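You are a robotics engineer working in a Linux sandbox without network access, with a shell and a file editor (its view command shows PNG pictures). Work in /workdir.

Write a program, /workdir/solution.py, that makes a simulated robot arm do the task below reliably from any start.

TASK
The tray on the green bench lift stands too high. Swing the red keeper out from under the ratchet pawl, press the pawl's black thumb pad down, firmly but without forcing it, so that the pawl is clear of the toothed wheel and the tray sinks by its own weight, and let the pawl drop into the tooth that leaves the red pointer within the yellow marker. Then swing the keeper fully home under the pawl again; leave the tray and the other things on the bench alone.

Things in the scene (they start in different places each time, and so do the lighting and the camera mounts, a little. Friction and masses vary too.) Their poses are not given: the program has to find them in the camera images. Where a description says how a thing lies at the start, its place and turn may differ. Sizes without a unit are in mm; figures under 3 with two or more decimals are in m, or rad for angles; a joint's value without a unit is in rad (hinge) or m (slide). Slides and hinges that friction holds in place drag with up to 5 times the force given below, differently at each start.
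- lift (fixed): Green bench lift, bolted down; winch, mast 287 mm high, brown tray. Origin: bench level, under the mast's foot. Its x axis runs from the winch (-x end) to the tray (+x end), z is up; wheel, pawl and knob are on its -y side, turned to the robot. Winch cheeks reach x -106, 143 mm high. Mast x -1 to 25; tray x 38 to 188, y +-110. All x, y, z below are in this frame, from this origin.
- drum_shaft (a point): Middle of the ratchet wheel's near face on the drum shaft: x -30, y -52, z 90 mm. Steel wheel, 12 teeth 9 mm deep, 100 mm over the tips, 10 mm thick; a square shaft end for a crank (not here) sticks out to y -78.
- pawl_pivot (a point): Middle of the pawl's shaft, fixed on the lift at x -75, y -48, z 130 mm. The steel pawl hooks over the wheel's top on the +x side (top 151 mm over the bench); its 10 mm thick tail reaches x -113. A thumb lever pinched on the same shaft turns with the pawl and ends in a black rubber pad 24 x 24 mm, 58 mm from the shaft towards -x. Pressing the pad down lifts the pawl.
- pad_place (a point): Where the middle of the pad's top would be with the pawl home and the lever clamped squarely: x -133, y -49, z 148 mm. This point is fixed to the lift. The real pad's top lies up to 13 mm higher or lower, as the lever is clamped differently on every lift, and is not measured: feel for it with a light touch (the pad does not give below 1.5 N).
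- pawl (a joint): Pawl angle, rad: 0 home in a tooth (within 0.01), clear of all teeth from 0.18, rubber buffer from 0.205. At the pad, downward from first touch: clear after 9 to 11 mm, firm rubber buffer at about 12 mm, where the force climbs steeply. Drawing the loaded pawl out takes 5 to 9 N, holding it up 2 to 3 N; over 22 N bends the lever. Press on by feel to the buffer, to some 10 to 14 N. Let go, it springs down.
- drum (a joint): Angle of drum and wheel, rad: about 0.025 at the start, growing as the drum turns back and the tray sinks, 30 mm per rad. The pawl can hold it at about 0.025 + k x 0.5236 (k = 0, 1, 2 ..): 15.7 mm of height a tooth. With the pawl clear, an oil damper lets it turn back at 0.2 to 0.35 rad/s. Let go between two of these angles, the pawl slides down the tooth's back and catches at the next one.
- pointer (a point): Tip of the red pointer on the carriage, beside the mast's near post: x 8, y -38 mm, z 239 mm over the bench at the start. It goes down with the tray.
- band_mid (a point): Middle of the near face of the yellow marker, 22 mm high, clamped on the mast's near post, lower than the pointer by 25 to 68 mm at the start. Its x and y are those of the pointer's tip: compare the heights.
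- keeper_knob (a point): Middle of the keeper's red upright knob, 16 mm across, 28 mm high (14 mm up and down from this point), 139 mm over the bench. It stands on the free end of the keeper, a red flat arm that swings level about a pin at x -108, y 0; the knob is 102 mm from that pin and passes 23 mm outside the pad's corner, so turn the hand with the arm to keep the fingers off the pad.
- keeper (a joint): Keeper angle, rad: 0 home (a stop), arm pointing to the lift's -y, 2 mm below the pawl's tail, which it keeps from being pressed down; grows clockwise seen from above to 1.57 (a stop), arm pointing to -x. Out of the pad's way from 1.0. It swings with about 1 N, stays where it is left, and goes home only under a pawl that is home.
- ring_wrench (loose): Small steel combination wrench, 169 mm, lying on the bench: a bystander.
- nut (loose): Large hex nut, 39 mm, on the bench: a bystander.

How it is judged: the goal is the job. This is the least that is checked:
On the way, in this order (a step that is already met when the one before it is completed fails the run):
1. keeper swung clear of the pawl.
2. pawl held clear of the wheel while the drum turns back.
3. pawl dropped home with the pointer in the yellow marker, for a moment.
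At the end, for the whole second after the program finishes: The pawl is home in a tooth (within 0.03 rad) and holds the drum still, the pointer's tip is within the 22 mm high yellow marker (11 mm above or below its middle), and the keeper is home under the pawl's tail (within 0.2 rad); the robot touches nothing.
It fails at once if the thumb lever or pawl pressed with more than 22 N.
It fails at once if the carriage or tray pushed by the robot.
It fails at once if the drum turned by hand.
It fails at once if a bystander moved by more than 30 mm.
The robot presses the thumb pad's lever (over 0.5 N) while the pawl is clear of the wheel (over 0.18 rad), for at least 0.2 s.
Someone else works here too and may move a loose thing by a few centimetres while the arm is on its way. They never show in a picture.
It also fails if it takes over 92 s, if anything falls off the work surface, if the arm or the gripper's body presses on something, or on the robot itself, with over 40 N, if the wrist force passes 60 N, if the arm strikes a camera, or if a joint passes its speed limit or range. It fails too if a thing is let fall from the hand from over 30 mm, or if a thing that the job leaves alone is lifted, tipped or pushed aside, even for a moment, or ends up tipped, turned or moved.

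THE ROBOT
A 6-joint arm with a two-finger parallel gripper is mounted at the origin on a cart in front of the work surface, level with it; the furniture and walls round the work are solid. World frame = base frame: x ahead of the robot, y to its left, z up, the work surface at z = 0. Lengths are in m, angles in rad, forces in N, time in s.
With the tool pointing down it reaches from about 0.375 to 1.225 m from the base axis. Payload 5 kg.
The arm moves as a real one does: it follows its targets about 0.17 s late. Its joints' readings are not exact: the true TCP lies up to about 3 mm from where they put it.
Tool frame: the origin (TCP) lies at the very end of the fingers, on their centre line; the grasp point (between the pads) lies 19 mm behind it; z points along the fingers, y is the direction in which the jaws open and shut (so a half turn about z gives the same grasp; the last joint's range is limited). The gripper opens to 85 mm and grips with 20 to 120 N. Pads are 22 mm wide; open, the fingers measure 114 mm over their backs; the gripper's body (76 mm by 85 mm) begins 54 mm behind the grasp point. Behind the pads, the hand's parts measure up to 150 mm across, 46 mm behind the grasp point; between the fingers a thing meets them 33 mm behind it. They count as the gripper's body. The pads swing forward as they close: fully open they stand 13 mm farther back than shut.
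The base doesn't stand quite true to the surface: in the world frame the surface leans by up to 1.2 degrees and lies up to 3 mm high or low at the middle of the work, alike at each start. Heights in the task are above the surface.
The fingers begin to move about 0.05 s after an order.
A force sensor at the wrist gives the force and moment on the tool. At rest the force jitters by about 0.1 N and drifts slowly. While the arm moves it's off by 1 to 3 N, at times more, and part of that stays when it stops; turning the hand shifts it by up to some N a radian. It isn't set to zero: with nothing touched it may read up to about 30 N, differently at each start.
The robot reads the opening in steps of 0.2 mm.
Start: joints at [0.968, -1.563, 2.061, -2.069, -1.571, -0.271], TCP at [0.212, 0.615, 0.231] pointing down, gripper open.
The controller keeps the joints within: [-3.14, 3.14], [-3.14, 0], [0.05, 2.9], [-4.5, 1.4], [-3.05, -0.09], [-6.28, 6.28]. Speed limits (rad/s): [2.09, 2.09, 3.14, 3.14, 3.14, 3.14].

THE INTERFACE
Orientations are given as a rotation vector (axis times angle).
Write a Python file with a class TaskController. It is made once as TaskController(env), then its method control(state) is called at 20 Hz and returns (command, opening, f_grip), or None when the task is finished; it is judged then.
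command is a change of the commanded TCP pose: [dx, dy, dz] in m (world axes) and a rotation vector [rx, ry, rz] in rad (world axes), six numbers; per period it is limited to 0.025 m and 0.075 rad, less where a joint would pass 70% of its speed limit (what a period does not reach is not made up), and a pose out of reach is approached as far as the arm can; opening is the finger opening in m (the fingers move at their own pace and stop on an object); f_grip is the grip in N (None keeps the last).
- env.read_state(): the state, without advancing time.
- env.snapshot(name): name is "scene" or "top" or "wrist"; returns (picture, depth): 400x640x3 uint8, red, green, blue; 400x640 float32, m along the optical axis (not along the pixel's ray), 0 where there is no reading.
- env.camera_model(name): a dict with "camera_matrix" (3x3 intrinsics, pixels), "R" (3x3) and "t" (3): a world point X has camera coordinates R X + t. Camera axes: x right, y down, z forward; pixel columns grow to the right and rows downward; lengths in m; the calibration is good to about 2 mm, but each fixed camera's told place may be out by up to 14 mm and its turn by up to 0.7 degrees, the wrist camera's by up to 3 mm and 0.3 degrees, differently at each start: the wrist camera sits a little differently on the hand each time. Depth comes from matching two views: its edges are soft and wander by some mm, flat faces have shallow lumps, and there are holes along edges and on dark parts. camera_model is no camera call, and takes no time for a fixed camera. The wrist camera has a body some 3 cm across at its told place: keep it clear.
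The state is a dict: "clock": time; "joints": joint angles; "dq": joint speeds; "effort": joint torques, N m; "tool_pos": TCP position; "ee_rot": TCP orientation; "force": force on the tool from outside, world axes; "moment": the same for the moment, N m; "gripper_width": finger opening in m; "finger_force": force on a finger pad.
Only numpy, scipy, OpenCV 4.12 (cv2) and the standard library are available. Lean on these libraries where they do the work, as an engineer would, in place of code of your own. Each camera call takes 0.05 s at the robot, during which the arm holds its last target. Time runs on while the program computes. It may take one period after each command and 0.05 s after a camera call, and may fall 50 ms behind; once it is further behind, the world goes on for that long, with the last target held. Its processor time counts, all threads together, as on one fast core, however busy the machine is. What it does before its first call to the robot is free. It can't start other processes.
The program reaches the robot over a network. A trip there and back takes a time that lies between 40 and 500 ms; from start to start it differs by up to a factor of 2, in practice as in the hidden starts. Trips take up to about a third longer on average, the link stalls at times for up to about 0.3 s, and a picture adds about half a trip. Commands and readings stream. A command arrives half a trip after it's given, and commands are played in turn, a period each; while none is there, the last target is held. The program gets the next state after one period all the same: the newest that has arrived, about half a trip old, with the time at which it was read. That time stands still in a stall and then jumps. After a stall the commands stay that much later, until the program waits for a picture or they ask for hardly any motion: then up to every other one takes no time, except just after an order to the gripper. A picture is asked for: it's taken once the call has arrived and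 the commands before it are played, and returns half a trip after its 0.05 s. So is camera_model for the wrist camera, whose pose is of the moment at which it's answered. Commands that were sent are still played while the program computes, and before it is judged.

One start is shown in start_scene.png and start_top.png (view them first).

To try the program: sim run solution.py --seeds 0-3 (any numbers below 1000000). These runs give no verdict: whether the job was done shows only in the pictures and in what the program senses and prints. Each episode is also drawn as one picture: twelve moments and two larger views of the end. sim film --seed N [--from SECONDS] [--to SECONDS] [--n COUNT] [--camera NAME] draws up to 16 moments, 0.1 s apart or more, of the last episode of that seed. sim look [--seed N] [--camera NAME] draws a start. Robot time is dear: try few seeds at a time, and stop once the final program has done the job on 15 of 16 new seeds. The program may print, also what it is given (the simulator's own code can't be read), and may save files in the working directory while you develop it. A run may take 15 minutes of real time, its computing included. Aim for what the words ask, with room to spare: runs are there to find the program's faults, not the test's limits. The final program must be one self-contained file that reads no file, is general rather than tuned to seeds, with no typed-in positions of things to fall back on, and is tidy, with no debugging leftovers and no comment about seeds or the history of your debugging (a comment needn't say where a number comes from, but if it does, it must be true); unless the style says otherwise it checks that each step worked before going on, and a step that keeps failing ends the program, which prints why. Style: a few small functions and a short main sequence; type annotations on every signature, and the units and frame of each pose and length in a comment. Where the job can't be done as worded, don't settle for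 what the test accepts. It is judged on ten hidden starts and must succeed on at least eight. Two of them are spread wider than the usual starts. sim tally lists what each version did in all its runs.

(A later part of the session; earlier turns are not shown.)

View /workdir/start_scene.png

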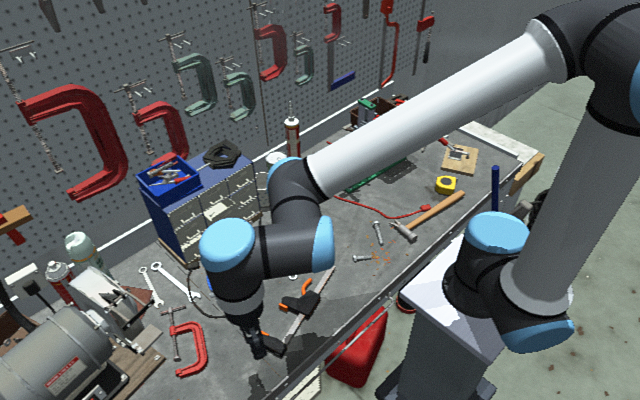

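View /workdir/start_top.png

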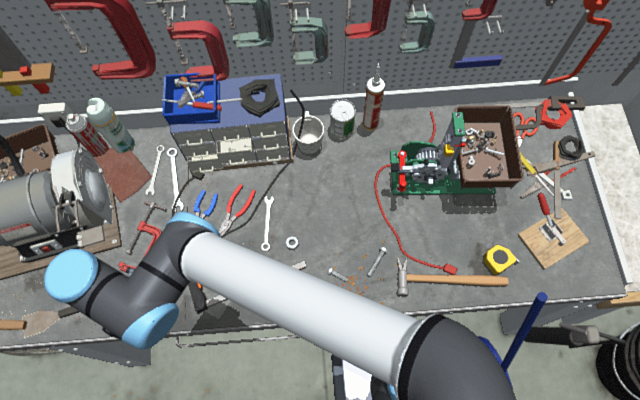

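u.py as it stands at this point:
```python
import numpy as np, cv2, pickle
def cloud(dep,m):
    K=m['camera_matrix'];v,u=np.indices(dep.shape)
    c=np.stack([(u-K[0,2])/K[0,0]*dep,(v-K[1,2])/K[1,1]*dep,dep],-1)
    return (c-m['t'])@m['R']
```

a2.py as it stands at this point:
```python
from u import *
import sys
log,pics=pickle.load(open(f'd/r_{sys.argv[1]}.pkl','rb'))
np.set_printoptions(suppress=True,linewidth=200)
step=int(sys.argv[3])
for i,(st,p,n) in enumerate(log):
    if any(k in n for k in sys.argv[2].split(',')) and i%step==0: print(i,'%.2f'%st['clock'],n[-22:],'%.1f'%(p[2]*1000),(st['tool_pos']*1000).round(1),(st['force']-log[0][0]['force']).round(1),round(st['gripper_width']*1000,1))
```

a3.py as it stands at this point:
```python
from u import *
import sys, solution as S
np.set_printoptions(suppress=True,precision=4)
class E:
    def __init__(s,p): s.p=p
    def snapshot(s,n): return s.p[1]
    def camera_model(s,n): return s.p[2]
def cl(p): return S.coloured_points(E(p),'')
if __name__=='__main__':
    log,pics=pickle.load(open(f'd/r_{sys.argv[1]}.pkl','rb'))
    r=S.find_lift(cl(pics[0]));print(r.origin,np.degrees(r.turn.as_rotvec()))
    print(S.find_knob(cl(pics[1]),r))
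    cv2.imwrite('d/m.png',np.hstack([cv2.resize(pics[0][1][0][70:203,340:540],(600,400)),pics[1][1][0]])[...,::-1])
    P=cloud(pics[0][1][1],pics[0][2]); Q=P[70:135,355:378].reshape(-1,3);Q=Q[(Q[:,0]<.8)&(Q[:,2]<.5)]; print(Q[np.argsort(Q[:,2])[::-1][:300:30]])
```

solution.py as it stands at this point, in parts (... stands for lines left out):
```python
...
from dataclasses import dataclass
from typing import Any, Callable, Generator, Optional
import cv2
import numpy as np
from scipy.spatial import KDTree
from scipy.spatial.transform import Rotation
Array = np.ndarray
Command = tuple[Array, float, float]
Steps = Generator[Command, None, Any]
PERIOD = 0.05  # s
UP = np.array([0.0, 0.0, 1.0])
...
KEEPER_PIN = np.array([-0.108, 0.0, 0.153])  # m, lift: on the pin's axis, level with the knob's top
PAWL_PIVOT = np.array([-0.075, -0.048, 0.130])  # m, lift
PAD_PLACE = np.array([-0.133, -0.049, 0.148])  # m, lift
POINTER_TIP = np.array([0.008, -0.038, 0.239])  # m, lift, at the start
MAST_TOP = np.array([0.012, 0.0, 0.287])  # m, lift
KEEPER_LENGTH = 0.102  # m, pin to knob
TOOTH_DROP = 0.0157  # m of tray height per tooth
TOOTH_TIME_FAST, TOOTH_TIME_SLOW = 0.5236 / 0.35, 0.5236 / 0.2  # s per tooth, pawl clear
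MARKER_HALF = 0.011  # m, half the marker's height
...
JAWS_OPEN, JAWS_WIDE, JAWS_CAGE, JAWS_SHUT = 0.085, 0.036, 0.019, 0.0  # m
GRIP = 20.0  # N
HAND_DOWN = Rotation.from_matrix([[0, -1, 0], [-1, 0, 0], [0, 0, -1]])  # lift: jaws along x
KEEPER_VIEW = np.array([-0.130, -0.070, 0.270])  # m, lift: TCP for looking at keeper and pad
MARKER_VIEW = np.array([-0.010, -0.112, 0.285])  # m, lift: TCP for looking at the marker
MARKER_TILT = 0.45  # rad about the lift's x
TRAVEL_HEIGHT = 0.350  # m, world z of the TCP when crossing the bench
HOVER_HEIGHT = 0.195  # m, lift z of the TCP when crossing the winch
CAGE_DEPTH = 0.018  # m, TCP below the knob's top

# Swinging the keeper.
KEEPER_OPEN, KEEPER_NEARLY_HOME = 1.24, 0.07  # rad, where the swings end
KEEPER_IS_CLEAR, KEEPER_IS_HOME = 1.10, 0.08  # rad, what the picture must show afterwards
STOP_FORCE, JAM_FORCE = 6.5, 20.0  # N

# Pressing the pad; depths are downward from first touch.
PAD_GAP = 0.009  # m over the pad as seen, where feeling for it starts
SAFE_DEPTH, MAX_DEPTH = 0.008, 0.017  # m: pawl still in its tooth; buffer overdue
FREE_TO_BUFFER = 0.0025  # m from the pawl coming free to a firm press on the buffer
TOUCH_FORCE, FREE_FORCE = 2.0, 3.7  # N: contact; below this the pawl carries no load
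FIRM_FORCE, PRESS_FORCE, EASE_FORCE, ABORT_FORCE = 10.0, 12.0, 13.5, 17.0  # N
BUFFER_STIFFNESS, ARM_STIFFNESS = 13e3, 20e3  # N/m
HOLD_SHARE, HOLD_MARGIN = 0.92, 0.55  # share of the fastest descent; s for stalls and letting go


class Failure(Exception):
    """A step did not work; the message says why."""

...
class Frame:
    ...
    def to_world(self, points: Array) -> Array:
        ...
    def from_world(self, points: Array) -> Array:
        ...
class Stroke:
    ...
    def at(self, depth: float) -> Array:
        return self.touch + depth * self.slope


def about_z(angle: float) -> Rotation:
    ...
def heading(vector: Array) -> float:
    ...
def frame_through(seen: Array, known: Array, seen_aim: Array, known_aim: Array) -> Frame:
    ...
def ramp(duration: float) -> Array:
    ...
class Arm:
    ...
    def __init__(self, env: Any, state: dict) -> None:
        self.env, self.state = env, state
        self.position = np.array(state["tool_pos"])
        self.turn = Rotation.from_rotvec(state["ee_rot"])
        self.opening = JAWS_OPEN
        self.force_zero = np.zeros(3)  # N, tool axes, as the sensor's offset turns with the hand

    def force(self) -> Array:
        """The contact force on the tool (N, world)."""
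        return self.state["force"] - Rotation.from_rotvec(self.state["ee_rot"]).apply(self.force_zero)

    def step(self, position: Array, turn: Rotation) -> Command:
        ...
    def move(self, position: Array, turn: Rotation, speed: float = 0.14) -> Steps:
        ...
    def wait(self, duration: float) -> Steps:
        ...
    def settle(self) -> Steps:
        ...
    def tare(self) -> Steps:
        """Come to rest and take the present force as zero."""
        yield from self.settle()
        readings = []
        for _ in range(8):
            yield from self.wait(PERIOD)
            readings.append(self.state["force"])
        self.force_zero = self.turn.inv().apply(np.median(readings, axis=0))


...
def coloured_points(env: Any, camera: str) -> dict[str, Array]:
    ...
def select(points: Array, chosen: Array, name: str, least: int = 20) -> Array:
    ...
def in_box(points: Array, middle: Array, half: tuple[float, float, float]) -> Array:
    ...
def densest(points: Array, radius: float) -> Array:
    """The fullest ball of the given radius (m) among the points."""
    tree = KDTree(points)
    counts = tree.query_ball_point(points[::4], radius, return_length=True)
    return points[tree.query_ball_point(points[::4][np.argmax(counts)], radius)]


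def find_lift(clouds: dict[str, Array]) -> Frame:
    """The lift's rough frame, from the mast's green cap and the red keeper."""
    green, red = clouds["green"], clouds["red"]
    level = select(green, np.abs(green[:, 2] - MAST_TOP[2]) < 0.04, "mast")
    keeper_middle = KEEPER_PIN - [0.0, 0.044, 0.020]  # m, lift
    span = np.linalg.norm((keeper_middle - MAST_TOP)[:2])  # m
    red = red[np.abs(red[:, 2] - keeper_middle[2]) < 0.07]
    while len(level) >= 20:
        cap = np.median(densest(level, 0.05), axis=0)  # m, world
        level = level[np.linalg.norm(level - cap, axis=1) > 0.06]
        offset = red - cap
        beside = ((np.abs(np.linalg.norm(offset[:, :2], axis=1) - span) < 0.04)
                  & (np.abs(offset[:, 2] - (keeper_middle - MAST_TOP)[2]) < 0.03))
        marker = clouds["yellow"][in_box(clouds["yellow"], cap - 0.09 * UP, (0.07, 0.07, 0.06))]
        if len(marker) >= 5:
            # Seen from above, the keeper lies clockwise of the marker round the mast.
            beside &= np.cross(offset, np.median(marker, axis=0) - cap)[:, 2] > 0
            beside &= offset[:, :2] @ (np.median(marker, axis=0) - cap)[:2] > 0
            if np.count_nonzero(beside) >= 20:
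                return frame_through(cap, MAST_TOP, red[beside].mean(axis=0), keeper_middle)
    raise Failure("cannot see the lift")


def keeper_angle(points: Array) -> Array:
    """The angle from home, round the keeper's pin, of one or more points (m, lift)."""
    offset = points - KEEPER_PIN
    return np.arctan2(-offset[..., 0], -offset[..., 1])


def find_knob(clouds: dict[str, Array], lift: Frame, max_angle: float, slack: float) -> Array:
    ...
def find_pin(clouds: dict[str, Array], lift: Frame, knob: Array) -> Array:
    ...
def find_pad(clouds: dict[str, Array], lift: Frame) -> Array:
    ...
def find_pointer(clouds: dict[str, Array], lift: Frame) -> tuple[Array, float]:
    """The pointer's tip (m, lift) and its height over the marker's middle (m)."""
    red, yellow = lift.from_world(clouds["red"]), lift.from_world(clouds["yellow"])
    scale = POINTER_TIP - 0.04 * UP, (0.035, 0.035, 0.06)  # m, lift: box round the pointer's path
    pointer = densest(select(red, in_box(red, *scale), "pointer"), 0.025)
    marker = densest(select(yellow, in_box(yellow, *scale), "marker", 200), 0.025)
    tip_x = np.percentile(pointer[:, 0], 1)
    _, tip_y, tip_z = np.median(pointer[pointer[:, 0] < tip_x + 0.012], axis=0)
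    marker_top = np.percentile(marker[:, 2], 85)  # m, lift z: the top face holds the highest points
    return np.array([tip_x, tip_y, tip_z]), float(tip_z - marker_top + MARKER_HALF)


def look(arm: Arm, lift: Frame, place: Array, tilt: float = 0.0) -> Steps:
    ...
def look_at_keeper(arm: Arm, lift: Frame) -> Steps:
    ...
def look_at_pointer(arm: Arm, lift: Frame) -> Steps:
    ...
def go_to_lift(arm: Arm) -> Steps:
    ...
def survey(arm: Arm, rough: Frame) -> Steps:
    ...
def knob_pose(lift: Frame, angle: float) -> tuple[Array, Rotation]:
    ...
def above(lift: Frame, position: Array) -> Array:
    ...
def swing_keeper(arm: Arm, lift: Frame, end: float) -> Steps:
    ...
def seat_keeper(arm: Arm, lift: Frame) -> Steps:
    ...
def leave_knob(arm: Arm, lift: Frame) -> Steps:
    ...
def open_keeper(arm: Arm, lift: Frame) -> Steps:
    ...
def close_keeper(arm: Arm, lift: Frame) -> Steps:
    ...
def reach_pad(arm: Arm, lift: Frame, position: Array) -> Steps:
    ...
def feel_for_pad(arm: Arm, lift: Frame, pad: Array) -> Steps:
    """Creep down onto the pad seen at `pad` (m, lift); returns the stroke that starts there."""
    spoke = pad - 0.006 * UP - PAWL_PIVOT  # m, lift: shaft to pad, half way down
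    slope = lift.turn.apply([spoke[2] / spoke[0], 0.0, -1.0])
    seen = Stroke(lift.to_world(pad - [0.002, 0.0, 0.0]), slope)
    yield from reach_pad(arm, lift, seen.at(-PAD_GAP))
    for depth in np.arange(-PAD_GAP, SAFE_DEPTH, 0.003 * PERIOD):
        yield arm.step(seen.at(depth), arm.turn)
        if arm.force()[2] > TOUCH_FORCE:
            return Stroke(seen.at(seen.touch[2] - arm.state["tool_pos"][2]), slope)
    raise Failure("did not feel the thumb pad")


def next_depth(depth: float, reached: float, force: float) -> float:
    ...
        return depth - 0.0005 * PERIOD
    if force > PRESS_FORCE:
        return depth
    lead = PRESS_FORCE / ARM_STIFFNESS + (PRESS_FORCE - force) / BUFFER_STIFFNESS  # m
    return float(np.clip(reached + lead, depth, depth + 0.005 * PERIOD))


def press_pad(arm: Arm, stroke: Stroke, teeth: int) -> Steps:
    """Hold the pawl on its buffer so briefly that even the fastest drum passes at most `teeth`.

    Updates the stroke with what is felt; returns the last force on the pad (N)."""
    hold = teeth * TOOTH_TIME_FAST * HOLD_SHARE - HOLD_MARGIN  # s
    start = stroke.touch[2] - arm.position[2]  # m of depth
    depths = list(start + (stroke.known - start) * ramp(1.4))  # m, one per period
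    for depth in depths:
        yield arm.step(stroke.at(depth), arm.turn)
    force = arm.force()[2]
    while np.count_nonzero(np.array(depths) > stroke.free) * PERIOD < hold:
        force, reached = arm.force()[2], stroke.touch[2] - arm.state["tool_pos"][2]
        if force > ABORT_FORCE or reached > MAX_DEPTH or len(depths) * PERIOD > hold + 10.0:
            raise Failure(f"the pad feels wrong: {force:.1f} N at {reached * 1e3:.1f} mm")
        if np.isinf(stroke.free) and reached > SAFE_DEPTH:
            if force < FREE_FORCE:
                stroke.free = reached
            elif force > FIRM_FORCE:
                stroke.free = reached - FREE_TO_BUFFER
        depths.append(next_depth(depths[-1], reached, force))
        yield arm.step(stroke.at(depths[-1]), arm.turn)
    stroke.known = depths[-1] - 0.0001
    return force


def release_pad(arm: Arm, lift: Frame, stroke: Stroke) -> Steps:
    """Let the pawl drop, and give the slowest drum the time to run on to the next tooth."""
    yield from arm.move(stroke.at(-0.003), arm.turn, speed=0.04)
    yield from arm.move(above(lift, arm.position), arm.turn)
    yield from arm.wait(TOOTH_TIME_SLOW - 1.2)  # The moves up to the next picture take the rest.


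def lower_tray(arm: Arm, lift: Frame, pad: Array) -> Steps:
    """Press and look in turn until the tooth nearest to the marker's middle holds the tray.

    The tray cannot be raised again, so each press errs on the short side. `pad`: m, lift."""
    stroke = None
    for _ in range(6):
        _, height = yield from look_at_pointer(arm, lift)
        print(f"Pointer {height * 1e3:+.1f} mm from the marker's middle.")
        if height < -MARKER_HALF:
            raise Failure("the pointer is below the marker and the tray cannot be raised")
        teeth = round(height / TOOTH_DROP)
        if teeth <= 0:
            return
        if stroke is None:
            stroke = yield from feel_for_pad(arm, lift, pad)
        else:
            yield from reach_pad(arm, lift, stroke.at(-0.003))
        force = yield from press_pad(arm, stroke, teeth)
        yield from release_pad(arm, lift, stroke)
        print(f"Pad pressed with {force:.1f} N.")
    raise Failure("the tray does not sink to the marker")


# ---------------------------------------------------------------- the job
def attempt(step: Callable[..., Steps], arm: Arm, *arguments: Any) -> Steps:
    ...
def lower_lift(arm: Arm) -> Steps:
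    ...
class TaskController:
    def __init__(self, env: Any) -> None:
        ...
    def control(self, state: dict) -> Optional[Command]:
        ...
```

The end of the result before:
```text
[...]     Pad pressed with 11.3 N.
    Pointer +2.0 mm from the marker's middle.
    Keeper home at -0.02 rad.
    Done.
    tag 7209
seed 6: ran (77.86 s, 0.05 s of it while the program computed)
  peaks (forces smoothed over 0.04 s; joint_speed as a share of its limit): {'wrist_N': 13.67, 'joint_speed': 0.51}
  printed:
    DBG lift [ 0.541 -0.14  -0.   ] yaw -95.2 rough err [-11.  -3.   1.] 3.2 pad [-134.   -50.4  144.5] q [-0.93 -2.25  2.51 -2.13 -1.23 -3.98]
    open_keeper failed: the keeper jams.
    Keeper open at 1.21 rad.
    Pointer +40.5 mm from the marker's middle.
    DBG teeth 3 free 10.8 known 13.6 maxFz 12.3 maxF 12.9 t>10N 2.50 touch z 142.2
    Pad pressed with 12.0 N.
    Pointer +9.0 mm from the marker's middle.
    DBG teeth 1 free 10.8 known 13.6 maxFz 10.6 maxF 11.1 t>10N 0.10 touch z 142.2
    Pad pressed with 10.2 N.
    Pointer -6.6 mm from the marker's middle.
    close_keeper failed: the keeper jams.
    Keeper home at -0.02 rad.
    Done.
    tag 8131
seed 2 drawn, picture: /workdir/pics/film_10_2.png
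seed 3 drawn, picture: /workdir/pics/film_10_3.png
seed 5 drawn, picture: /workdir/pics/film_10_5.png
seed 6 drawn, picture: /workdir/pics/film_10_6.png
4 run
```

```bash
cd /workdir; cat > a4.py <<'E'
from u import *
import glob
from scipy.spatial.transform import Rotation as R
np.set_printoptions(suppress=True,precision=1,linewidth=200)
for f in glob.glob('d/r_*.pkl'):
    log,_=pickle.load(open(f,'rb'))
    L=[l for l in log if 'look' in l[2] or 'go_to' in l[2]]
    A=np.vstack([np.c_[np.eye(3),R.from_rotvec(l[0]['ee_rot']).as_matrix()] for l in L]);b=np.hstack([l[0]['force'] for l in L])
    x=np.linalg.lstsq(A,b,rcond=None)[0];print(f,x,np.std(A@x-b).round(2))
E
python3 a4.py; python3 a2.py 586 press_pad,feel 2 | grep -v -e /move -e wait | sed -n '28,200p'; python3 a2.py 3621 open_keeper 5 | head -40
```

```text
d/r_2358.pkl [ -0.6  -9.7 -12.   -2.9   4.1  -5.3] 0.8
d/r_8131.pkl [-9.9 16.5  3.4  4.5  0.1  1. ] 0.76
d/r_17829.pkl [-14.3   1.1  -8.9  -3.3  -2.5  -3.5] 0.77
d/r_586.pkl [ -2.2  -4.5 -24.1  -0.4   1.7  -2. ] 0.81
d/r_3621.pkl [  4.8 -20.9 -11.    2.3  -2.   -7.6] 0.79
d/r_7209.pkl [ 6.2 -1.1 -0.9  1.3  0.4 -1.2] 0.77
d/r_7878.pkl [  6.4   7.6 -25.5   7.9  -1.3  -0. ] 0.92
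468 24.74 ower_tray/feel_for_pad 155.9 [587.8 -12.7 156.9] [-1.   2.4  0.2] 0.0
470 24.84 ower_tray/feel_for_pad 155.6 [587.8 -12.6 156.6] [-1.1  2.6  0.2] 0.0
472 24.94 ower_tray/feel_for_pad 155.3 [587.8 -12.5 156.3] [-0.9  2.7  0. ] 0.0
474 25.04 ower_tray/feel_for_pad 155.0 [587.9 -12.4 156. ] [-1.1  2.7  0.1] 0.0
476 25.06 ower_tray/feel_for_pad 154.7 [587.9 -12.4 155.9] [-1.1  2.4  0.2] 0.0
478 25.23 ower_tray/feel_for_pad 154.4 [587.9 -12.2 155.4] [-0.9  2.3  0.4] -0.0
480 25.34 ower_tray/feel_for_pad 154.1 [588.  -12.2 155.3] [-1.6  1.7  1.4] -0.0
482 25.44 t/lower_tray/press_pad 154.1 [588.  -12.1 155.1] [-2.5  1.9  3.1] -0.0
484 25.54 t/lower_tray/press_pad 153.8 [588.1 -12.1 154.9] [-3.4  1.6  4.7] -0.0
486 25.63 t/lower_tray/press_pad 153.4 [588.1 -12.  154.7] [-3.9  1.5  5.8] -0.0
488 25.74 t/lower_tray/press_pad 152.8 [588.2 -11.9 154.4] [-4.   1.6  6. ] -0.0
490 25.84 t/lower_tray/press_pad 152.2 [588.2 -11.8 154. ] [-4.   1.7  5.6] -0.0
492 25.94 t/lower_tray/press_pad 151.4 [588.2 -11.6 153.6] [-4.   1.6  5.6] -0.0
494 26.04 t/lower_tray/press_pad 150.7 [588.3 -11.4 153. ] [-3.9  1.9  5.2] -0.0
496 26.14 t/lower_tray/press_pad 149.9 [588.3 -11.2 152.3] [-3.8  1.7  4.9] -0.0
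498 26.24 t/lower_tray/press_pad 149.2 [588.4 -10.9 151.6] [-3.6  1.5  4.9] -0.0
500 26.34 t/lower_tray/press_pad 148.5 [588.5 -10.7 150.9] [-3.6  1.3  4.4] -0.0
502 26.44 t/lower_tray/press_pad 148.0 [588.5 -10.4 150.1] [-3.3  1.1  4.7] -0.0
504 26.54 t/lower_tray/press_pad 147.5 [588.6 -10.2 149.4] [-3.6  0.6  4.1] -0.0
506 26.63 t/lower_tray/press_pad 147.3 [588.6 -10.  148.8] [-3.3  0.4  4.3] -0.0
508 26.74 t/lower_tray/press_pad 147.2 [588.7  -9.8 148.2] [-3.3 -0.2  4.1] -0.0
510 26.83 t/lower_tray/press_pad 146.7 [588.7  -9.7 147.9] [-3.  -0.   4.2] -0.0
512 26.93 t/lower_tray/press_pad 146.4 [588.8  -9.6 147.6] [-3.4 -0.2  4. ] -0.0
514 27.04 t/lower_tray/press_pad 146.1 [588.8  -9.5 147.3] [-3.2 -0.   4.1] -0.0
516 27.13 t/lower_tray/press_pad 145.8 [588.8  -9.4 147. ] [-3.1 -0.3  4. ] -0.0
518 27.24 t/lower_tray/press_pad 145.4 [588.9  -9.3 146.6] [-3.1 -0.3  3.7] 0.0
520 27.34 t/lower_tray/press_pad 145.1 [588.9  -9.2 146.3] [-3.2 -0.4  4. ] 0.0
522 27.44 t/lower_tray/press_pad 144.8 [589.   -9.1 146. ] [-3.  -0.1  4.1] 0.0
524 27.53 t/lower_tray/press_pad 144.5 [589.   -9.  145.7] [-2.9 -0.5  4.1] 0.0
526 27.64 t/lower_tray/press_pad 144.1 [589.   -8.9 145.4] [-2.6 -0.3  4.1] 0.0
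528 27.74 t/lower_tray/press_pad 143.8 [589.1  -8.8 145.1] [-2.6 -0.1  4.3] 0.0
530 27.84 t/lower_tray/press_pad 143.5 [589.1  -8.6 144.7] [-2.7  0.1  3.9] 0.0
532 27.94 t/lower_tray/press_pad 143.2 [589.1  -8.5 144.4] [-2.4  0.1  3.9] 0.0
534 28.04 t/lower_tray/press_pad 142.9 [589.2  -8.5 144.1] [-2.2 -0.5  3.9] 0.0
536 28.14 t/lower_tray/press_pad 142.5 [589.2  -8.3 143.8] [-0.9 -0.   2.3] 0.0
538 28.23 t/lower_tray/press_pad 142.1 [589.2  -8.2 143.5] [-0.3  1.   2.2] 0.0
540 28.34 t/lower_tray/press_pad 141.7 [589.3  -8.  143.1] [-0.5  0.8  2.4] 0.0
542 28.44 t/lower_tray/press_pad 141.4 [589.3  -7.9 142.7] [-0.6  1.1  2. ] 0.0
544 28.54 t/lower_tray/press_pad 141.0 [589.3  -7.8 142.3] [-0.5  1.2  2.2] 0.0
546 28.64 t/lower_tray/press_pad 140.7 [589.3  -7.7 142. ] [-0.7  1.1  2.8] 0.0
548 28.74 t/lower_tray/press_pad 140.7 [589.5  -7.6 141.8] [-2.4  0.4  7. ] 0.0
550 28.83 t/lower_tray/press_pad 140.7 [589.6  -7.6 141.6] [-4.2 -0.1 10.1] 0.0
552 28.94 t/lower_tray/press_pad 140.7 [589.7  -7.5 141.5] [-5.8 -0.1 11.9] 0.0
554 29.04 t/lower_tray/press_pad 140.7 [589.7  -7.5 141.4] [-6.1 -0.3 12.7] 0.0
556 29.14 t/lower_tray/press_pad 140.7 [589.7  -7.5 141.4] [-6.3 -0.5 12.8] 0.0
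558 29.24 t/lower_tray/press_pad 140.7 [589.7  -7.5 141.4] [-6.4 -0.4 12.9] 0.0
560 29.34 t/lower_tray/press_pad 140.7 [589.7  -7.5 141.4] [-6.1 -0.4 12.8] 0.0
562 29.44 t/lower_tray/press_pad 140.7 [589.7  -7.5 141.4] [-6.2 -0.4 13.1] 0.0
564 29.53 t/lower_tray/press_pad 140.7 [589.7  -7.5 141.4] [-6.3 -0.4 12.8] 0.0
566 29.63 t/lower_tray/press_pad 140.7 [589.7  -7.5 141.4] [-6.3 -0.2 12.7] 0.0
568 29.74 t/lower_tray/press_pad 140.7 [589.7  -7.5 141.4] [-6.3 -0.3 12.8] 0.0
570 29.84 t/lower_tray/press_pad 140.7 [589.7  -7.5 141.4] [-6.4 -0.2 12.8] 0.0
572 29.94 t/lower_tray/press_pad 140.7 [589.7  -7.5 141.4] [-6.4 -0.3 12.9] 0.0
574 30.04 t/lower_tray/press_pad 140.7 [589.7  -7.5 141.4] [-6.4 -0.3 12.8] 0.0
576 30.14 t/lower_tray/press_pad 140.7 [589.7  -7.5 141.4] [-6.3 -0.2 12.8] 0.0
578 30.24 t/lower_tray/press_pad 140.7 [589.7  -7.5 141.4] [-6.1 -0.5 12.9] 0.0
580 30.34 t/lower_tray/press_pad 140.7 [589.7  -7.5 141.4] [-6.3 -0.4 13. ] 0.0
582 30.43 t/lower_tray/press_pad 140.7 [589.7  -7.5 141.4] [-6.4 -0.3 12.9] 0.0
584 30.54 t/lower_tray/press_pad 140.7 [589.7  -7.5 141.4] [-6.2 -0.4 12.7] 0.0
586 30.63 t/lower_tray/press_pad 140.7 [589.7  -7.5 141.4] [-6.6 -0.3 12.8] 0.0
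588 30.63 t/lower_tray/press_pad 140.7 [589.7  -7.5 141.4] [-6.6 -0.3 12.8] 0.0
590 30.63 t/lower_tray/press_pad 140.7 [589.7  -7.5 141.4] [-6.6 -0.3 12.8] 0.0
592 30.94 t/lower_tray/press_pad 140.7 [589.7  -7.5 141.4] [-6.2 -0.4 12.9] 0.0
594 31.04 t/lower_tray/press_pad 140.7 [589.7  -7.5 141.4] [-6.5 -0.3 12.8] 0.0
596 31.14 t/lower_tray/press_pad 140.7 [589.7  -7.5 141.4] [-6.3 -0.3 12.8] 0.0
598 31.24 t/lower_tray/press_pad 140.7 [589.7  -7.5 141.4] [-6.3 -0.4 13.1] 0.0
600 31.34 t/lower_tray/press_pad 140.7 [589.7  -7.5 141.4] [-6.3 -0.4 12.9] 0.0
602 31.44 t/lower_tray/press_pad 140.7 [589.7  -7.5 141.4] [-6.2 -0.3 12.8] 0.0
604 31.54 t/lower_tray/press_pad 140.7 [589.7  -7.5 141.4] [-6.3 -0.5 12.8] 0.0
606 31.64 t/lower_tray/press_pad 140.7 [589.7  -7.5 141.4] [-6.3 -0.4 12.7] 0.0
608 31.74 t/lower_tray/press_pad 140.7 [589.7  -7.5 141.4] [-6.2 -0.3 12.9] 0.0
748 38.98 t/lower_tray/press_pad 158.0 [587.7 -13.2 158.2] [-1.1  2.6  0.2] 0.0
750 39.08 t/lower_tray/press_pad 157.3 [587.7 -13.2 158.2] [-1.1  2.7  0.1] 0.0
752 39.18 t/lower_tray/press_pad 156.3 [587.7 -13.2 158.2] [-1.1  2.9  0.3] 0.0
754 39.28 t/lower_tray/press_pad 154.9 [587.7 -13.1 157.9] [-1.2  2.5 -0.1] 0.0
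756 39.38 t/lower_tray/press_pad 153.3 [587.8 -12.9 157.3] [-1.   2.5  0.4] 0.0
758 39.48 t/lower_tray/press_pad 151.4 [587.8 -12.6 156.5] [-1.   2.4  0.2] 0.0
760 39.58 t/lower_tray/press_pad 149.5 [588.  -12.1 155.1] [-2.1  1.4  2.9] -0.0
762 39.68 t/lower_tray/press_pad 147.6 [588.2 -11.7 153.8] [-4.2  1.5  5.6] -0.0
764 39.78 t/lower_tray/press_pad 145.7 [588.4 -11.1 152. ] [-3.4  1.8  5.4] -0.0
766 39.88 t/lower_tray/press_pad 144.1 [588.5 -10.4 150.1] [-3.4  1.4  4.6] -0.0
768 39.98 t/lower_tray/press_pad 142.7 [588.7  -9.8 148.3] [-3.2  0.   4.1] -0.0
770 40.08 t/lower_tray/press_pad 141.7 [588.9  -9.3 146.6] [-3.4 -0.5  4.4] 0.0
772 40.18 t/lower_tray/press_pad 141.0 [589.1  -8.7 144.8] [-2.6 -1.2  3.5] 0.0
774 40.28 t/lower_tray/press_pad 140.8 [589.3  -8.2 143.4] [-0.2  1.1  1.8] 0.0
776 40.38 t/lower_tray/press_pad 140.8 [589.3  -7.8 142.3] [-0.5  1.1  1.9] 0.0
778 40.48 t/lower_tray/press_pad 140.8 [589.5  -7.6 141.7] [-3.4  0.1  7.4] 0.0
145 7.83 ok_at_keeper/look/move 281.6 [ 542.9 -107.1  282.5] [-4.2 -3.  -1.7] 85.0
150 8.08 ok_at_keeper/look/move 276.9 [ 547.1 -101.2  281.5] [-4.2 -4.5 -1.6] 85.0
155 8.33 ok_at_keeper/look/move 270.9 [568.  -73.9 277.6] [-3.4 -3.1 -0.6] 85.0
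160 8.59 ok_at_keeper/look/move 267.6 [597.6 -34.5 271.9] [-1.2 -1.3 -0.4] 85.0
165 8.84 eeper/look/settle/wait 267.5 [615.2 -10.3 268.2] [-0.7 -3.2 -0.1] 85.0
170 9.08 eeper/look/settle/wait 267.5 [617.9  -6.  267.6] [-2.1 -4.   0.3] 85.0
175 9.56 eper/swing_keeper/move 248.8 [618.1  -5.7 267.4] [-1.5 -4.1  0.7] 80.5
180 9.80 eper/swing_keeper/move 203.5 [610.4  -7.3 250.4] [-1.2 -5.6  0.7] 46.0
185 10.05 eper/swing_keeper/move 190.7 [591.7 -10.7 210.7] [-2.8 -4.   0.9] 36.1
190 10.31 eper/swing_keeper/move 172.8 [583.6 -12.1 191.8] [-2.1 -3.5  0.3] 36.1
195 10.55 eper/swing_keeper/move 147.5 [583.1 -12.3 175.6] [-2.1 -3.7  0.4] 36.1
200 10.81 eper/swing_keeper/move 133.0 [583.  -12.3 150.8] [-1.  -3.2 -0.8] 36.1
205 11.06 eeper/tare/settle/wait 132.5 [582.8 -12.2 135.3] [-1.2 -3.8 -0. ] 36.1
210 11.30 swing_keeper/tare/wait 132.5 [582.9 -12.2 132.7] [-1.9 -3.7  0.2] 36.1
215 11.56 swing_keeper/tare/wait 132.5 [582.9 -12.2 132.6] [-1.7 -3.9  0. ] 36.1
220 11.79 eper/swing_keeper/wait 132.5 [582.9 -12.2 132.5] [-1.9 -3.9  0.1] 34.5
225 12.06 en_keeper/swing_keeper 132.5 [582.9 -12.3 132.6] [-2.7 -4.5  0.9] 19.0
230 12.29 en_keeper/swing_keeper 132.5 [583.2 -11.4 132.6] [-3.  -4.5  1. ] 19.0
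235 12.55 en_keeper/swing_keeper 132.5 [585.6  -5.7 132.6] [-2.5 -5.3  0.1] 19.0
240 12.80 en_keeper/swing_keeper 132.5 [591.1   4.5 132.7] [-1.4 -5.   1. ] 19.0
245 13.05 en_keeper/swing_keeper 132.5 [600.3  17.6 132.6] [-2.6 -3.9  0.3] 19.0
250 13.30 en_keeper/swing_keeper 132.5 [613.4  30.8 132.6] [-3.4 -2.6  0.3] 19.0
255 13.56 en_keeper/swing_keeper 132.5 [629.9  42.2 132.6] [-3.4 -3.1  3.3] 19.0
260 13.81 en_keeper/swing_keeper 132.5 [646.3  49.5 132.6] [-2.4 -2.8  0.7] 19.0
275 14.56 ok_at_keeper/look/move 197.9 [667.1  54.4 186. ] [-0.6 -1.4  2.2] 22.5
280 14.80 ok_at_keeper/look/move 209.1 [665.   52.4 196.9] [-1.2 -1.4 -0.5] 58.4
285 15.05 ok_at_keeper/look/move 225.8 [658.3  44.2 207.4] [-1.2  0.6  0.1] 85.0
290 15.26 ok_at_keeper/look/move 243.9 [649.8  33.5 220.3] [-3.5 -1.6 -0.5] 85.0
295 15.56 ok_at_keeper/look/move 258.8 [638.4  19.4 237.3] [-3.1 -2.1 -1.5] 85.0
300 15.80 ok_at_keeper/look/move 266.8 [629.    7.7 251.5] [-1.6 -4.5 -0.9] 85.0
305 16.05 eeper/look/settle/wait 267.5 [621.3  -1.9 263.1] [-2.2 -4.  -0. ] 85.0
310 16.31 eeper/look/settle/wait 267.5 [618.4  -5.3 267.2] [-1.6 -4.3  0. ] 85.0
315 16.55 eper/swing_keeper/move 267.3 [618.2  -5.6 267.5] [-1.7 -4.2 -0.1] 85.0
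320 17.02 eper/swing_keeper/move 260.4 [618.4  -5.2 267.1] [-2.  -3.9  1.1] 68.1
325 17.28 eper/swing_keeper/move 245.3 [622.1  -0.3 260.9] [-1.7 -4.3  1.7] 36.1
330 17.52 eper/swing_keeper/move 226.1 [629.7   9.8 248.1] [-1.9 -4.2  1.8] 36.1
335 17.77 eper/swing_keeper/move 208.0 [640.8  24.8 229.2] [-1.9 -1.1 -2. ] 36.1
340 18.02 eper/swing_keeper/move 195.8 [651.4  39.3 210.9] [-0.4 -0.1  1.9] 36.1
345 18.27 eper/swing_keeper/move 192.1 [659.   49.6 197.8] [-2.2 -0.5 -0.2] 36.1
350 18.52 eper/swing_keeper/move 177.5 [661.9  53.5 192.3] [-0.5 -1.4 -0.1] 36.1
```

```bash
cd /workdir; cat > ed.py <<'E'
s=open('solution.py').read()
def rep(a,b):
    global s
    assert a in s,a
    s=s.replace(a,b)
rep("# N, tool axes, as the sensor's offset turns with the hand","# N, world")
rep('Rotation.from_rotvec(self.state["ee_rot"]).apply(self.force_zero)','self.force_zero')
rep('self.turn.inv().apply(np.median(readings, axis=0))','np.median(readings, axis=0)')
rep('6.5, 20.0  # N','6.5, 25.0  # N; the latter allows for drag and for the turning sensor')
rep('2.0, 3.7','2.0, 3.2')
a=s.index('def press_pad(');b=s.index('def lower_tray(')
s=s[:a]+'''def press_pad(arm: Arm, stroke: Stroke, teeth: int) -> Steps:
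    """Hold the pawl on its buffer so briefly that even the fastest drum passes at most `teeth`.

    Updates the stroke with what is felt; returns the highest force on the pad (N)."""
    hold = teeth * TOOTH_TIME_FAST * HOLD_SHARE - HOLD_MARGIN  # s
    depths = [stroke.depth_of(arm.position)]  # m, commanded, one per period
    planned = list(depths[0] + (stroke.known - depths[0]) * ramp(1.4))  # m
    peak = 0.0
    while np.count_nonzero(np.array(depths) > stroke.free) * PERIOD < hold:
        force, reached = arm.force()[2], stroke.depth_of(arm.state["tool_pos"])
        if force > ABORT_FORCE or reached > MAX_DEPTH or len(depths) * PERIOD > hold + 10.0:
            raise Failure(f"the pad feels wrong: {force:.1f} N at {reached * 1e3:.1f} mm")
        stroke.note(reached, force)
        peak = max(peak, force)
        depths.append(planned.pop(0) if planned else next_depth(depths[-1], reached, force))
        yield arm.step(stroke.at(depths[-1]), arm.turn)
    stroke.known = depths[-1]
    for command in arm.move(stroke.at(-PAD_LIFT), arm.turn, speed=0.04):
        peak = max(peak, arm.force()[2])
        yield command
    return peak


'''+s[b:]
rep('''        return self.touch + depth * self.slope
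''','''        """The TCP position (m, world) at a depth (m)."""
        return self.touch + depth * self.slope

    def depth_of(self, position: Array) -> float:
        """The depth (m) of a TCP position (m, world)."""
        return float(self.touch[2] - position[2])

    def note(self, depth: float, force: float) -> None:
        """Learn where the pawl comes free: from the load falling off, then from the buffer."""
        if depth > SAFE_DEPTH and force > FIRM_FORCE:
            self.free = depth - FREE_TO_BUFFER
        elif depth > SAFE_DEPTH and force < FREE_FORCE and np.isinf(self.free):
            self.free = depth
''')
rep('seen.touch[2] - arm.state["tool_pos"][2]','seen.depth_of(arm.state["tool_pos"])')
rep('stroke.at(-0.003)','stroke.at(-PAD_LIFT)')
rep('SAFE_DEPTH, MAX_DEPTH =','PAD_LIFT = 0.003  # m over the pad as felt, where the fingers are off it\nSAFE_DEPTH, MAX_DEPTH =')
rep('''        yield from release_pad(arm, lift, stroke)
        print(f"Pad pressed with {force:.1f} N.")
''','''        print(f"Pad pressed with {force:.1f} N.")
        yield from arm.move(above(lift, arm.position), arm.turn)
        # With the moves to the next picture, this lets the slowest drum run on to its tooth.
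        yield from arm.wait(TOOTH_TIME_SLOW / 2)
''')
rep('''    scale = POINTER_TIP''','''    track = POINTER_TIP''');s=s.replace('*scale','*track')
open('solution.py','w').write(s)
E
python3 ed.py; cat > a5.py <<'E'
from a3 import *
import glob
for f in sorted(glob.glob('d/r_*.pkl')):
    log,pics=pickle.load(open(f,'rb'))
    r=S.find_lift(cl(pics[0]));w=cl(pics[1]);k=S.find_knob(w,r,.3,.05);pin=r.to_world(S.find_pin(w,r,k))
    p=S.Frame(pin-r.turn.apply(S.KEEPER_PIN),r.turn);c=cl(pics[2]);tip,_=S.find_pointer(c,p)
    L=S.frame_through(pin,S.KEEPER_PIN,p.to_world(tip),S.POINTER_TIP);tip,h=S.find_pointer(c,L)
    Y=L.from_world(c['yellow']);Y=Y[S.in_box(Y,[0,-.038,.2],(.03,.03,.06))];top=np.percentile(Y[:,2],85)
    fx,fy,_=np.median(Y[abs(Y[:,2]-top+.011)<.005],0)
    m=pics[2][2];hs=cv2.cvtColor(pics[2][1][0],cv2.COLOR_RGB2HSV)
    def line(x,y,zs):
        q=(L.to_world(np.c_[zs*0+x,zs*0+y,zs])@m['R'].T+m['t'])@m['camera_matrix'].T;q=(q[:,:2]/q[:,2:]).round().astype(int);return hs[q[:,1],q[:,0]]
    zs=np.arange(top-.035,top,.0001);H=line(fx,fy,zs);bot=zs[(H[:,1]>130)&(abs(H[:,0]-26.)<9)].min()
    zs=np.arange(tip[2]-.01,tip[2]+.01,.0001);H=line(tip[0]+.005,tip[1]+.001,zs);zz=zs[(H[:,1]>110)]
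    D=L.from_world(w['dark'])
    print(f,'h %.1f  by edges %.1f  marker height %.1f needle %.1f facey %.1f'%(h*1e3,(zz.mean()-bot-.011)*1e3,(top-bot)*1e3,np.ptp(zz)*1e3,fy*1e3),(tip*1e3).round(1),'k0 %.2f'%S.keeper_angle(L.from_world(r.to_world(k))),'padpts',S.in_box(D,S.PAD_PLACE,(.007,.02,.02)).sum())
E
python3 a5.py; cat solution.py tail.py > dbg.py; sim run dbg.py --seeds 7-10
```

```text
d/r_17829.pkl h 34.8  by edges 32.9  marker height 20.7 needle 5.1 facey -45.7 [ 10.7 -39.1 241.5] k0 0.08 padpts 821
d/r_2358.pkl h 33.8  by edges 32.1  marker height 21.1 needle 5.6 facey -46.5 [ 12.5 -39.5 244.3] k0 -0.01 padpts 848
d/r_3621.pkl h 60.5  by edges 59.2  marker height 21.1 needle 5.7 facey -45.5 [ 10.8 -39.  240.9] k0 0.05 padpts 794
d/r_586.pkl h 60.8  by edges 59.1  marker height 21.2 needle 5.6 facey -45.6 [ 11.9 -39.2 242.2] k0 0.08 padpts 801
d/r_7209.pkl h 48.8  by edges 47.3  marker height 21.2 needle 5.6 facey -45.3 [ 11.3 -38.9 242.9] k0 0.00 padpts 685
d/r_7878.pkl h 46.8  by edges 45.0  marker height 21.0 needle 5.5 facey -45.6 [ 10.9 -39.  243.1] k0 0.11 padpts 833
d/r_8131.pkl h 40.4  by edges 38.4  marker height 20.7 needle 4.9 facey -45.5 [ 11.8 -39.  242.7] k0 -0.00 padpts 721
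seed 7: ran (64.34 s, 0.05 s of it while the program computed)
  peaks (forces smoothed over 0.04 s; joint_speed as a share of its limit): {'wrist_N': 14.12, 'joint_speed': 0.48}
  printed:
    DBG lift [ 0.59  -0.054  0.   ] yaw -100.0 rough err [-5.  3.  1.] 1.0 pad [-134.6  -50.4  141.4] q [-0.53 -2.14  2.5  -2.35 -1.41 -3.48]
    Keeper open at 1.20 rad.
    Pointer +69.1 mm from the marker's middle.
    DBG teeth 4 free 10.4 known 13.5 maxFz 11.9 maxF 12.5 t>10N 3.95 touch z 140.5
    Pad pressed with 11.9 N.
    Pointer +22.0 mm from the marker's middle.
    DBG teeth 1 free 10.4 known 13.5 maxFz 11.5 maxF 12.1 t>10N 0.40 touch z 140.5
    Pad pressed with 11.5 N.
    Pointer +6.3 mm from the marker's middle.
    Keeper home at -0.02 rad.
    Done.
    tag 4271
seed 8: ran (61.46 s)
  peaks (forces smoothed over 0.04 s; joint_speed as a share of its limit): {'wrist_N': 15.88, 'joint_speed': 0.53}
  printed:
    DBG lift [ 0.63  -0.018 -0.   ] yaw -80.7 rough err [-7. -8.  2.] 1.0 pad [-127.6  -50.3  160.3] q [-0.58 -2.05  2.44 -2.3  -1.27 -3.85]
    Keeper open at 1.21 rad.
    Pointer +50.3 mm from the marker's middle.
    DBG teeth 3 free 11.0 known 14.2 maxFz 14.3 maxF 16.0 t>10N 2.70 touch z 160.1
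    Pad pressed with 14.3 N.
    Pointer +18.8 mm from the marker's middle.
    DBG teeth 1 free 11.1 known 14.3 maxFz 13.5 maxF 15.1 t>10N 0.50 touch z 160.1
    Pad pressed with 13.5 N.
    Pointer +3.4 mm from the marker's middle.
    Keeper home at -0.01 rad.
    Done.
    tag 258
seed 9: ran (51.82 s, 0.07 s of it while the program computed)
  peaks (forces smoothed over 0.04 s; joint_speed as a share of its limit): {'wrist_N': 15.63, 'joint_speed': 0.54}
  printed:
    DBG lift [ 0.573 -0.108 -0.001] yaw -81.1 rough err [0. 4. 2.] 3.3 pad [-126.4  -50.3  162.4] q [-0.89 -2.13  2.45 -2.11 -1.17 -4.2 ]
    Keeper open at 1.20 rad.
    Pointer +31.9 mm from the marker's middle.
    DBG teeth 2 free 11.4 known 14.6 maxFz 14.3 maxF 15.9 t>10N 1.35 touch z 161.7
    Pad pressed with 14.3 N.
    Pointer +1.5 mm from the marker's middle.
    Keeper home at -0.01 rad.
    Done.
    tag 8021
seed 10: ran (59.61 s)
  peaks (forces smoothed over 0.04 s; joint_speed as a share of its limit): {'wrist_N': 14.72, 'joint_speed': 0.46}
  printed:
    DBG lift [ 0.554 -0.065 -0.003] yaw -102.0 rough err [ 1. -1. -9.] -4.9 pad [-131.9  -50.5  151.1] q [-0.52 -2.25  2.54 -2.3  -1.47 -3.35]
    Keeper open at 1.21 rad.
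    Pointer +39.4 mm from the marker's middle.
    DBG teeth 3 free 10.0 known 13.1 maxFz 12.6 maxF 13.2 t>10N 2.60 touch z 150.2
    Pad pressed with 12.6 N.
    Pointer +8.5 mm from the marker's middle.
    DBG teeth 1 free 10.0 known 13.1 maxFz 13.2 maxF 14.5 t>10N 0.45 touch z 150.2
    Pad pressed with 13.2 N.
    Pointer -7.2 mm from the marker's middle.
    Keeper home at -0.00 rad.
    Done.
    tag 5050
seed 7 drawn, picture: /workdir/pics/film_14_7.png
seed 8 drawn, picture: /workdir/pics/film_14_8.png
seed 9 drawn, picture: /workdir/pics/film_14_9.png
seed 10 drawn, picture: /workdir/pics/film_14_10.png
4 run
```

```bash
cd /workdir; cat > ed.py <<'E'
s=open('solution.py').read()
def rep(a,b):
    global s
    assert a in s,a
    s=s.replace(a,b)
a=s.index('    _, tip_y, tip_z =');b=s.index('def look(')
s=s[:a]+'''    needle = pointer[pointer[:, 0] < tip_x + 0.012]
    tip = np.array([tip_x, np.median(needle[:, 1]), mid_height(needle)])
    return tip, mid_height(needle) - mid_height(marker)


'''+s[b:]
rep('def find_lift(','''def mid_height(points: Array) -> float:
    """The z half way between the points' bottom and top (m, in their frame)."""
    return float(np.percentile(points[:, 2], [2, 98]).mean())


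def find_lift(''')
a=s.index('def find_lift(');b=s.index('def keeper_angle(')
s=s[:a]+'''def find_lift(clouds: dict[str, Array]) -> Frame:
    """The lift's rough frame, from the mast's green cap, the marker and the red keeper."""
    green, yellow, red = clouds["green"], clouds["yellow"], clouds["red"]
    keeper_middle = KEEPER_PIN - [0.0, 0.044, 0.020]  # m, lift
    to_keeper = keeper_middle - MAST_TOP  # m, lift
    candidates = green[np.abs(green[:, 2] - MAST_TOP[2]) < 0.04]
    while len(candidates) >= 20:
        cap = np.median(densest(candidates, 0.05), axis=0)  # m, world
        candidates = candidates[np.linalg.norm(candidates - cap, axis=1) > 0.06]
        marker = yellow[in_box(yellow, cap - 0.09 * UP, (0.07, 0.07, 0.06))]
        if len(marker) < 5:
            continue
        # Seen from above, the keeper lies in the quarter turn clockwise of the marker.
        offset = Frame(cap, about_z(heading(np.median(marker, axis=0) - cap))).from_world(red)  # m
        keeper = red[(offset[:, 0] > 0) & (offset[:, 1] < 0)
                     & (np.abs(np.hypot(*offset.T[:2]) - np.hypot(*to_keeper[:2])) < 0.04)
                     & (np.abs(offset[:, 2] - to_keeper[2]) < 0.03)]
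        if len(keeper) >= 20:
            return frame_through(cap, MAST_TOP, keeper.mean(axis=0), keeper_middle)
    raise Failure("cannot see the lift")


'''+s[b:]
rep('10.0, 12.0, 13.5, 17.0','10.0, 11.7, 13.0, 17.0');rep('13e3, 20e3','16e3, 20e3')
open('solution.py','w').write(s)
E
python3 ed.py; python3 a5.py; python3 -c "
from u import *
I=[]
for t in (5050,4271,8021):
    _,p=pickle.load(open(f'd/r_{t}.pkl','rb')); I.append(np.hstack([p[-3][1][0],p[-1][1][0]])[::-1,::-1,::-1])
cv2.imwrite('d/m.png',np.vstack(I))"
```

View /workdir/d/m.png

```text
d/r_17829.pkl h 33.0  by edges 32.9  marker height 20.7 needle 5.0 facey -45.7 [ 10.7 -39.1 241. ] k0 0.08 padpts 821
d/r_2358.pkl h 31.7  by edges 32.1  marker height 21.1 needle 5.6 facey -46.5 [ 12.5 -39.5 243.2] k0 -0.01 padpts 848
d/r_258.pkl h 48.7  by edges 48.5  marker height 21.2 needle 5.6 facey -45.8 [ 11.5 -39.  242.7] k0 0.06 padpts 784
d/r_3621.pkl h 58.4  by edges 59.2  marker height 21.1 needle 5.7 facey -45.5 [ 10.8 -39.  240.2] k0 0.05 padpts 794
d/r_4271.pkl h 67.4  by edges 67.1  marker height 21.1 needle 5.6 facey -45.2 [ 11.6 -39.1 241.1] k0 0.06 padpts 730
d/r_5050.pkl h 37.8  by edges 37.6  marker height 20.9 needle 5.0 facey -46.0 [ 11.  -39.5 241.5] k0 0.14 padpts 857
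d/r_586.pkl h 59.2  by edges 59.1  marker height 21.2 needle 5.6 facey -45.6 [ 11.9 -39.2 241.9] k0 0.08 padpts 801
d/r_7209.pkl h 46.3  by edges 47.3  marker height 21.2 needle 5.6 facey -45.3 [ 11.3 -38.9 242. ] k0 0.00 padpts 685
d/r_7878.pkl h 45.3  by edges 45.0  marker height 21.0 needle 5.4 facey -45.6 [ 10.9 -39.  242.7] k0 0.11 padpts 833
d/r_8021.pkl h 30.1  by edges 30.3  marker height 20.7 needle 4.8 facey -46.1 [ 11.7 -38.9 242.2] k0 0.06 padpts 736
d/r_8131.pkl h 38.8  by edges 38.3  marker height 20.7 needle 4.9 facey -45.5 [ 11.8 -39.  241.8] k0 -0.00 padpts 721
```

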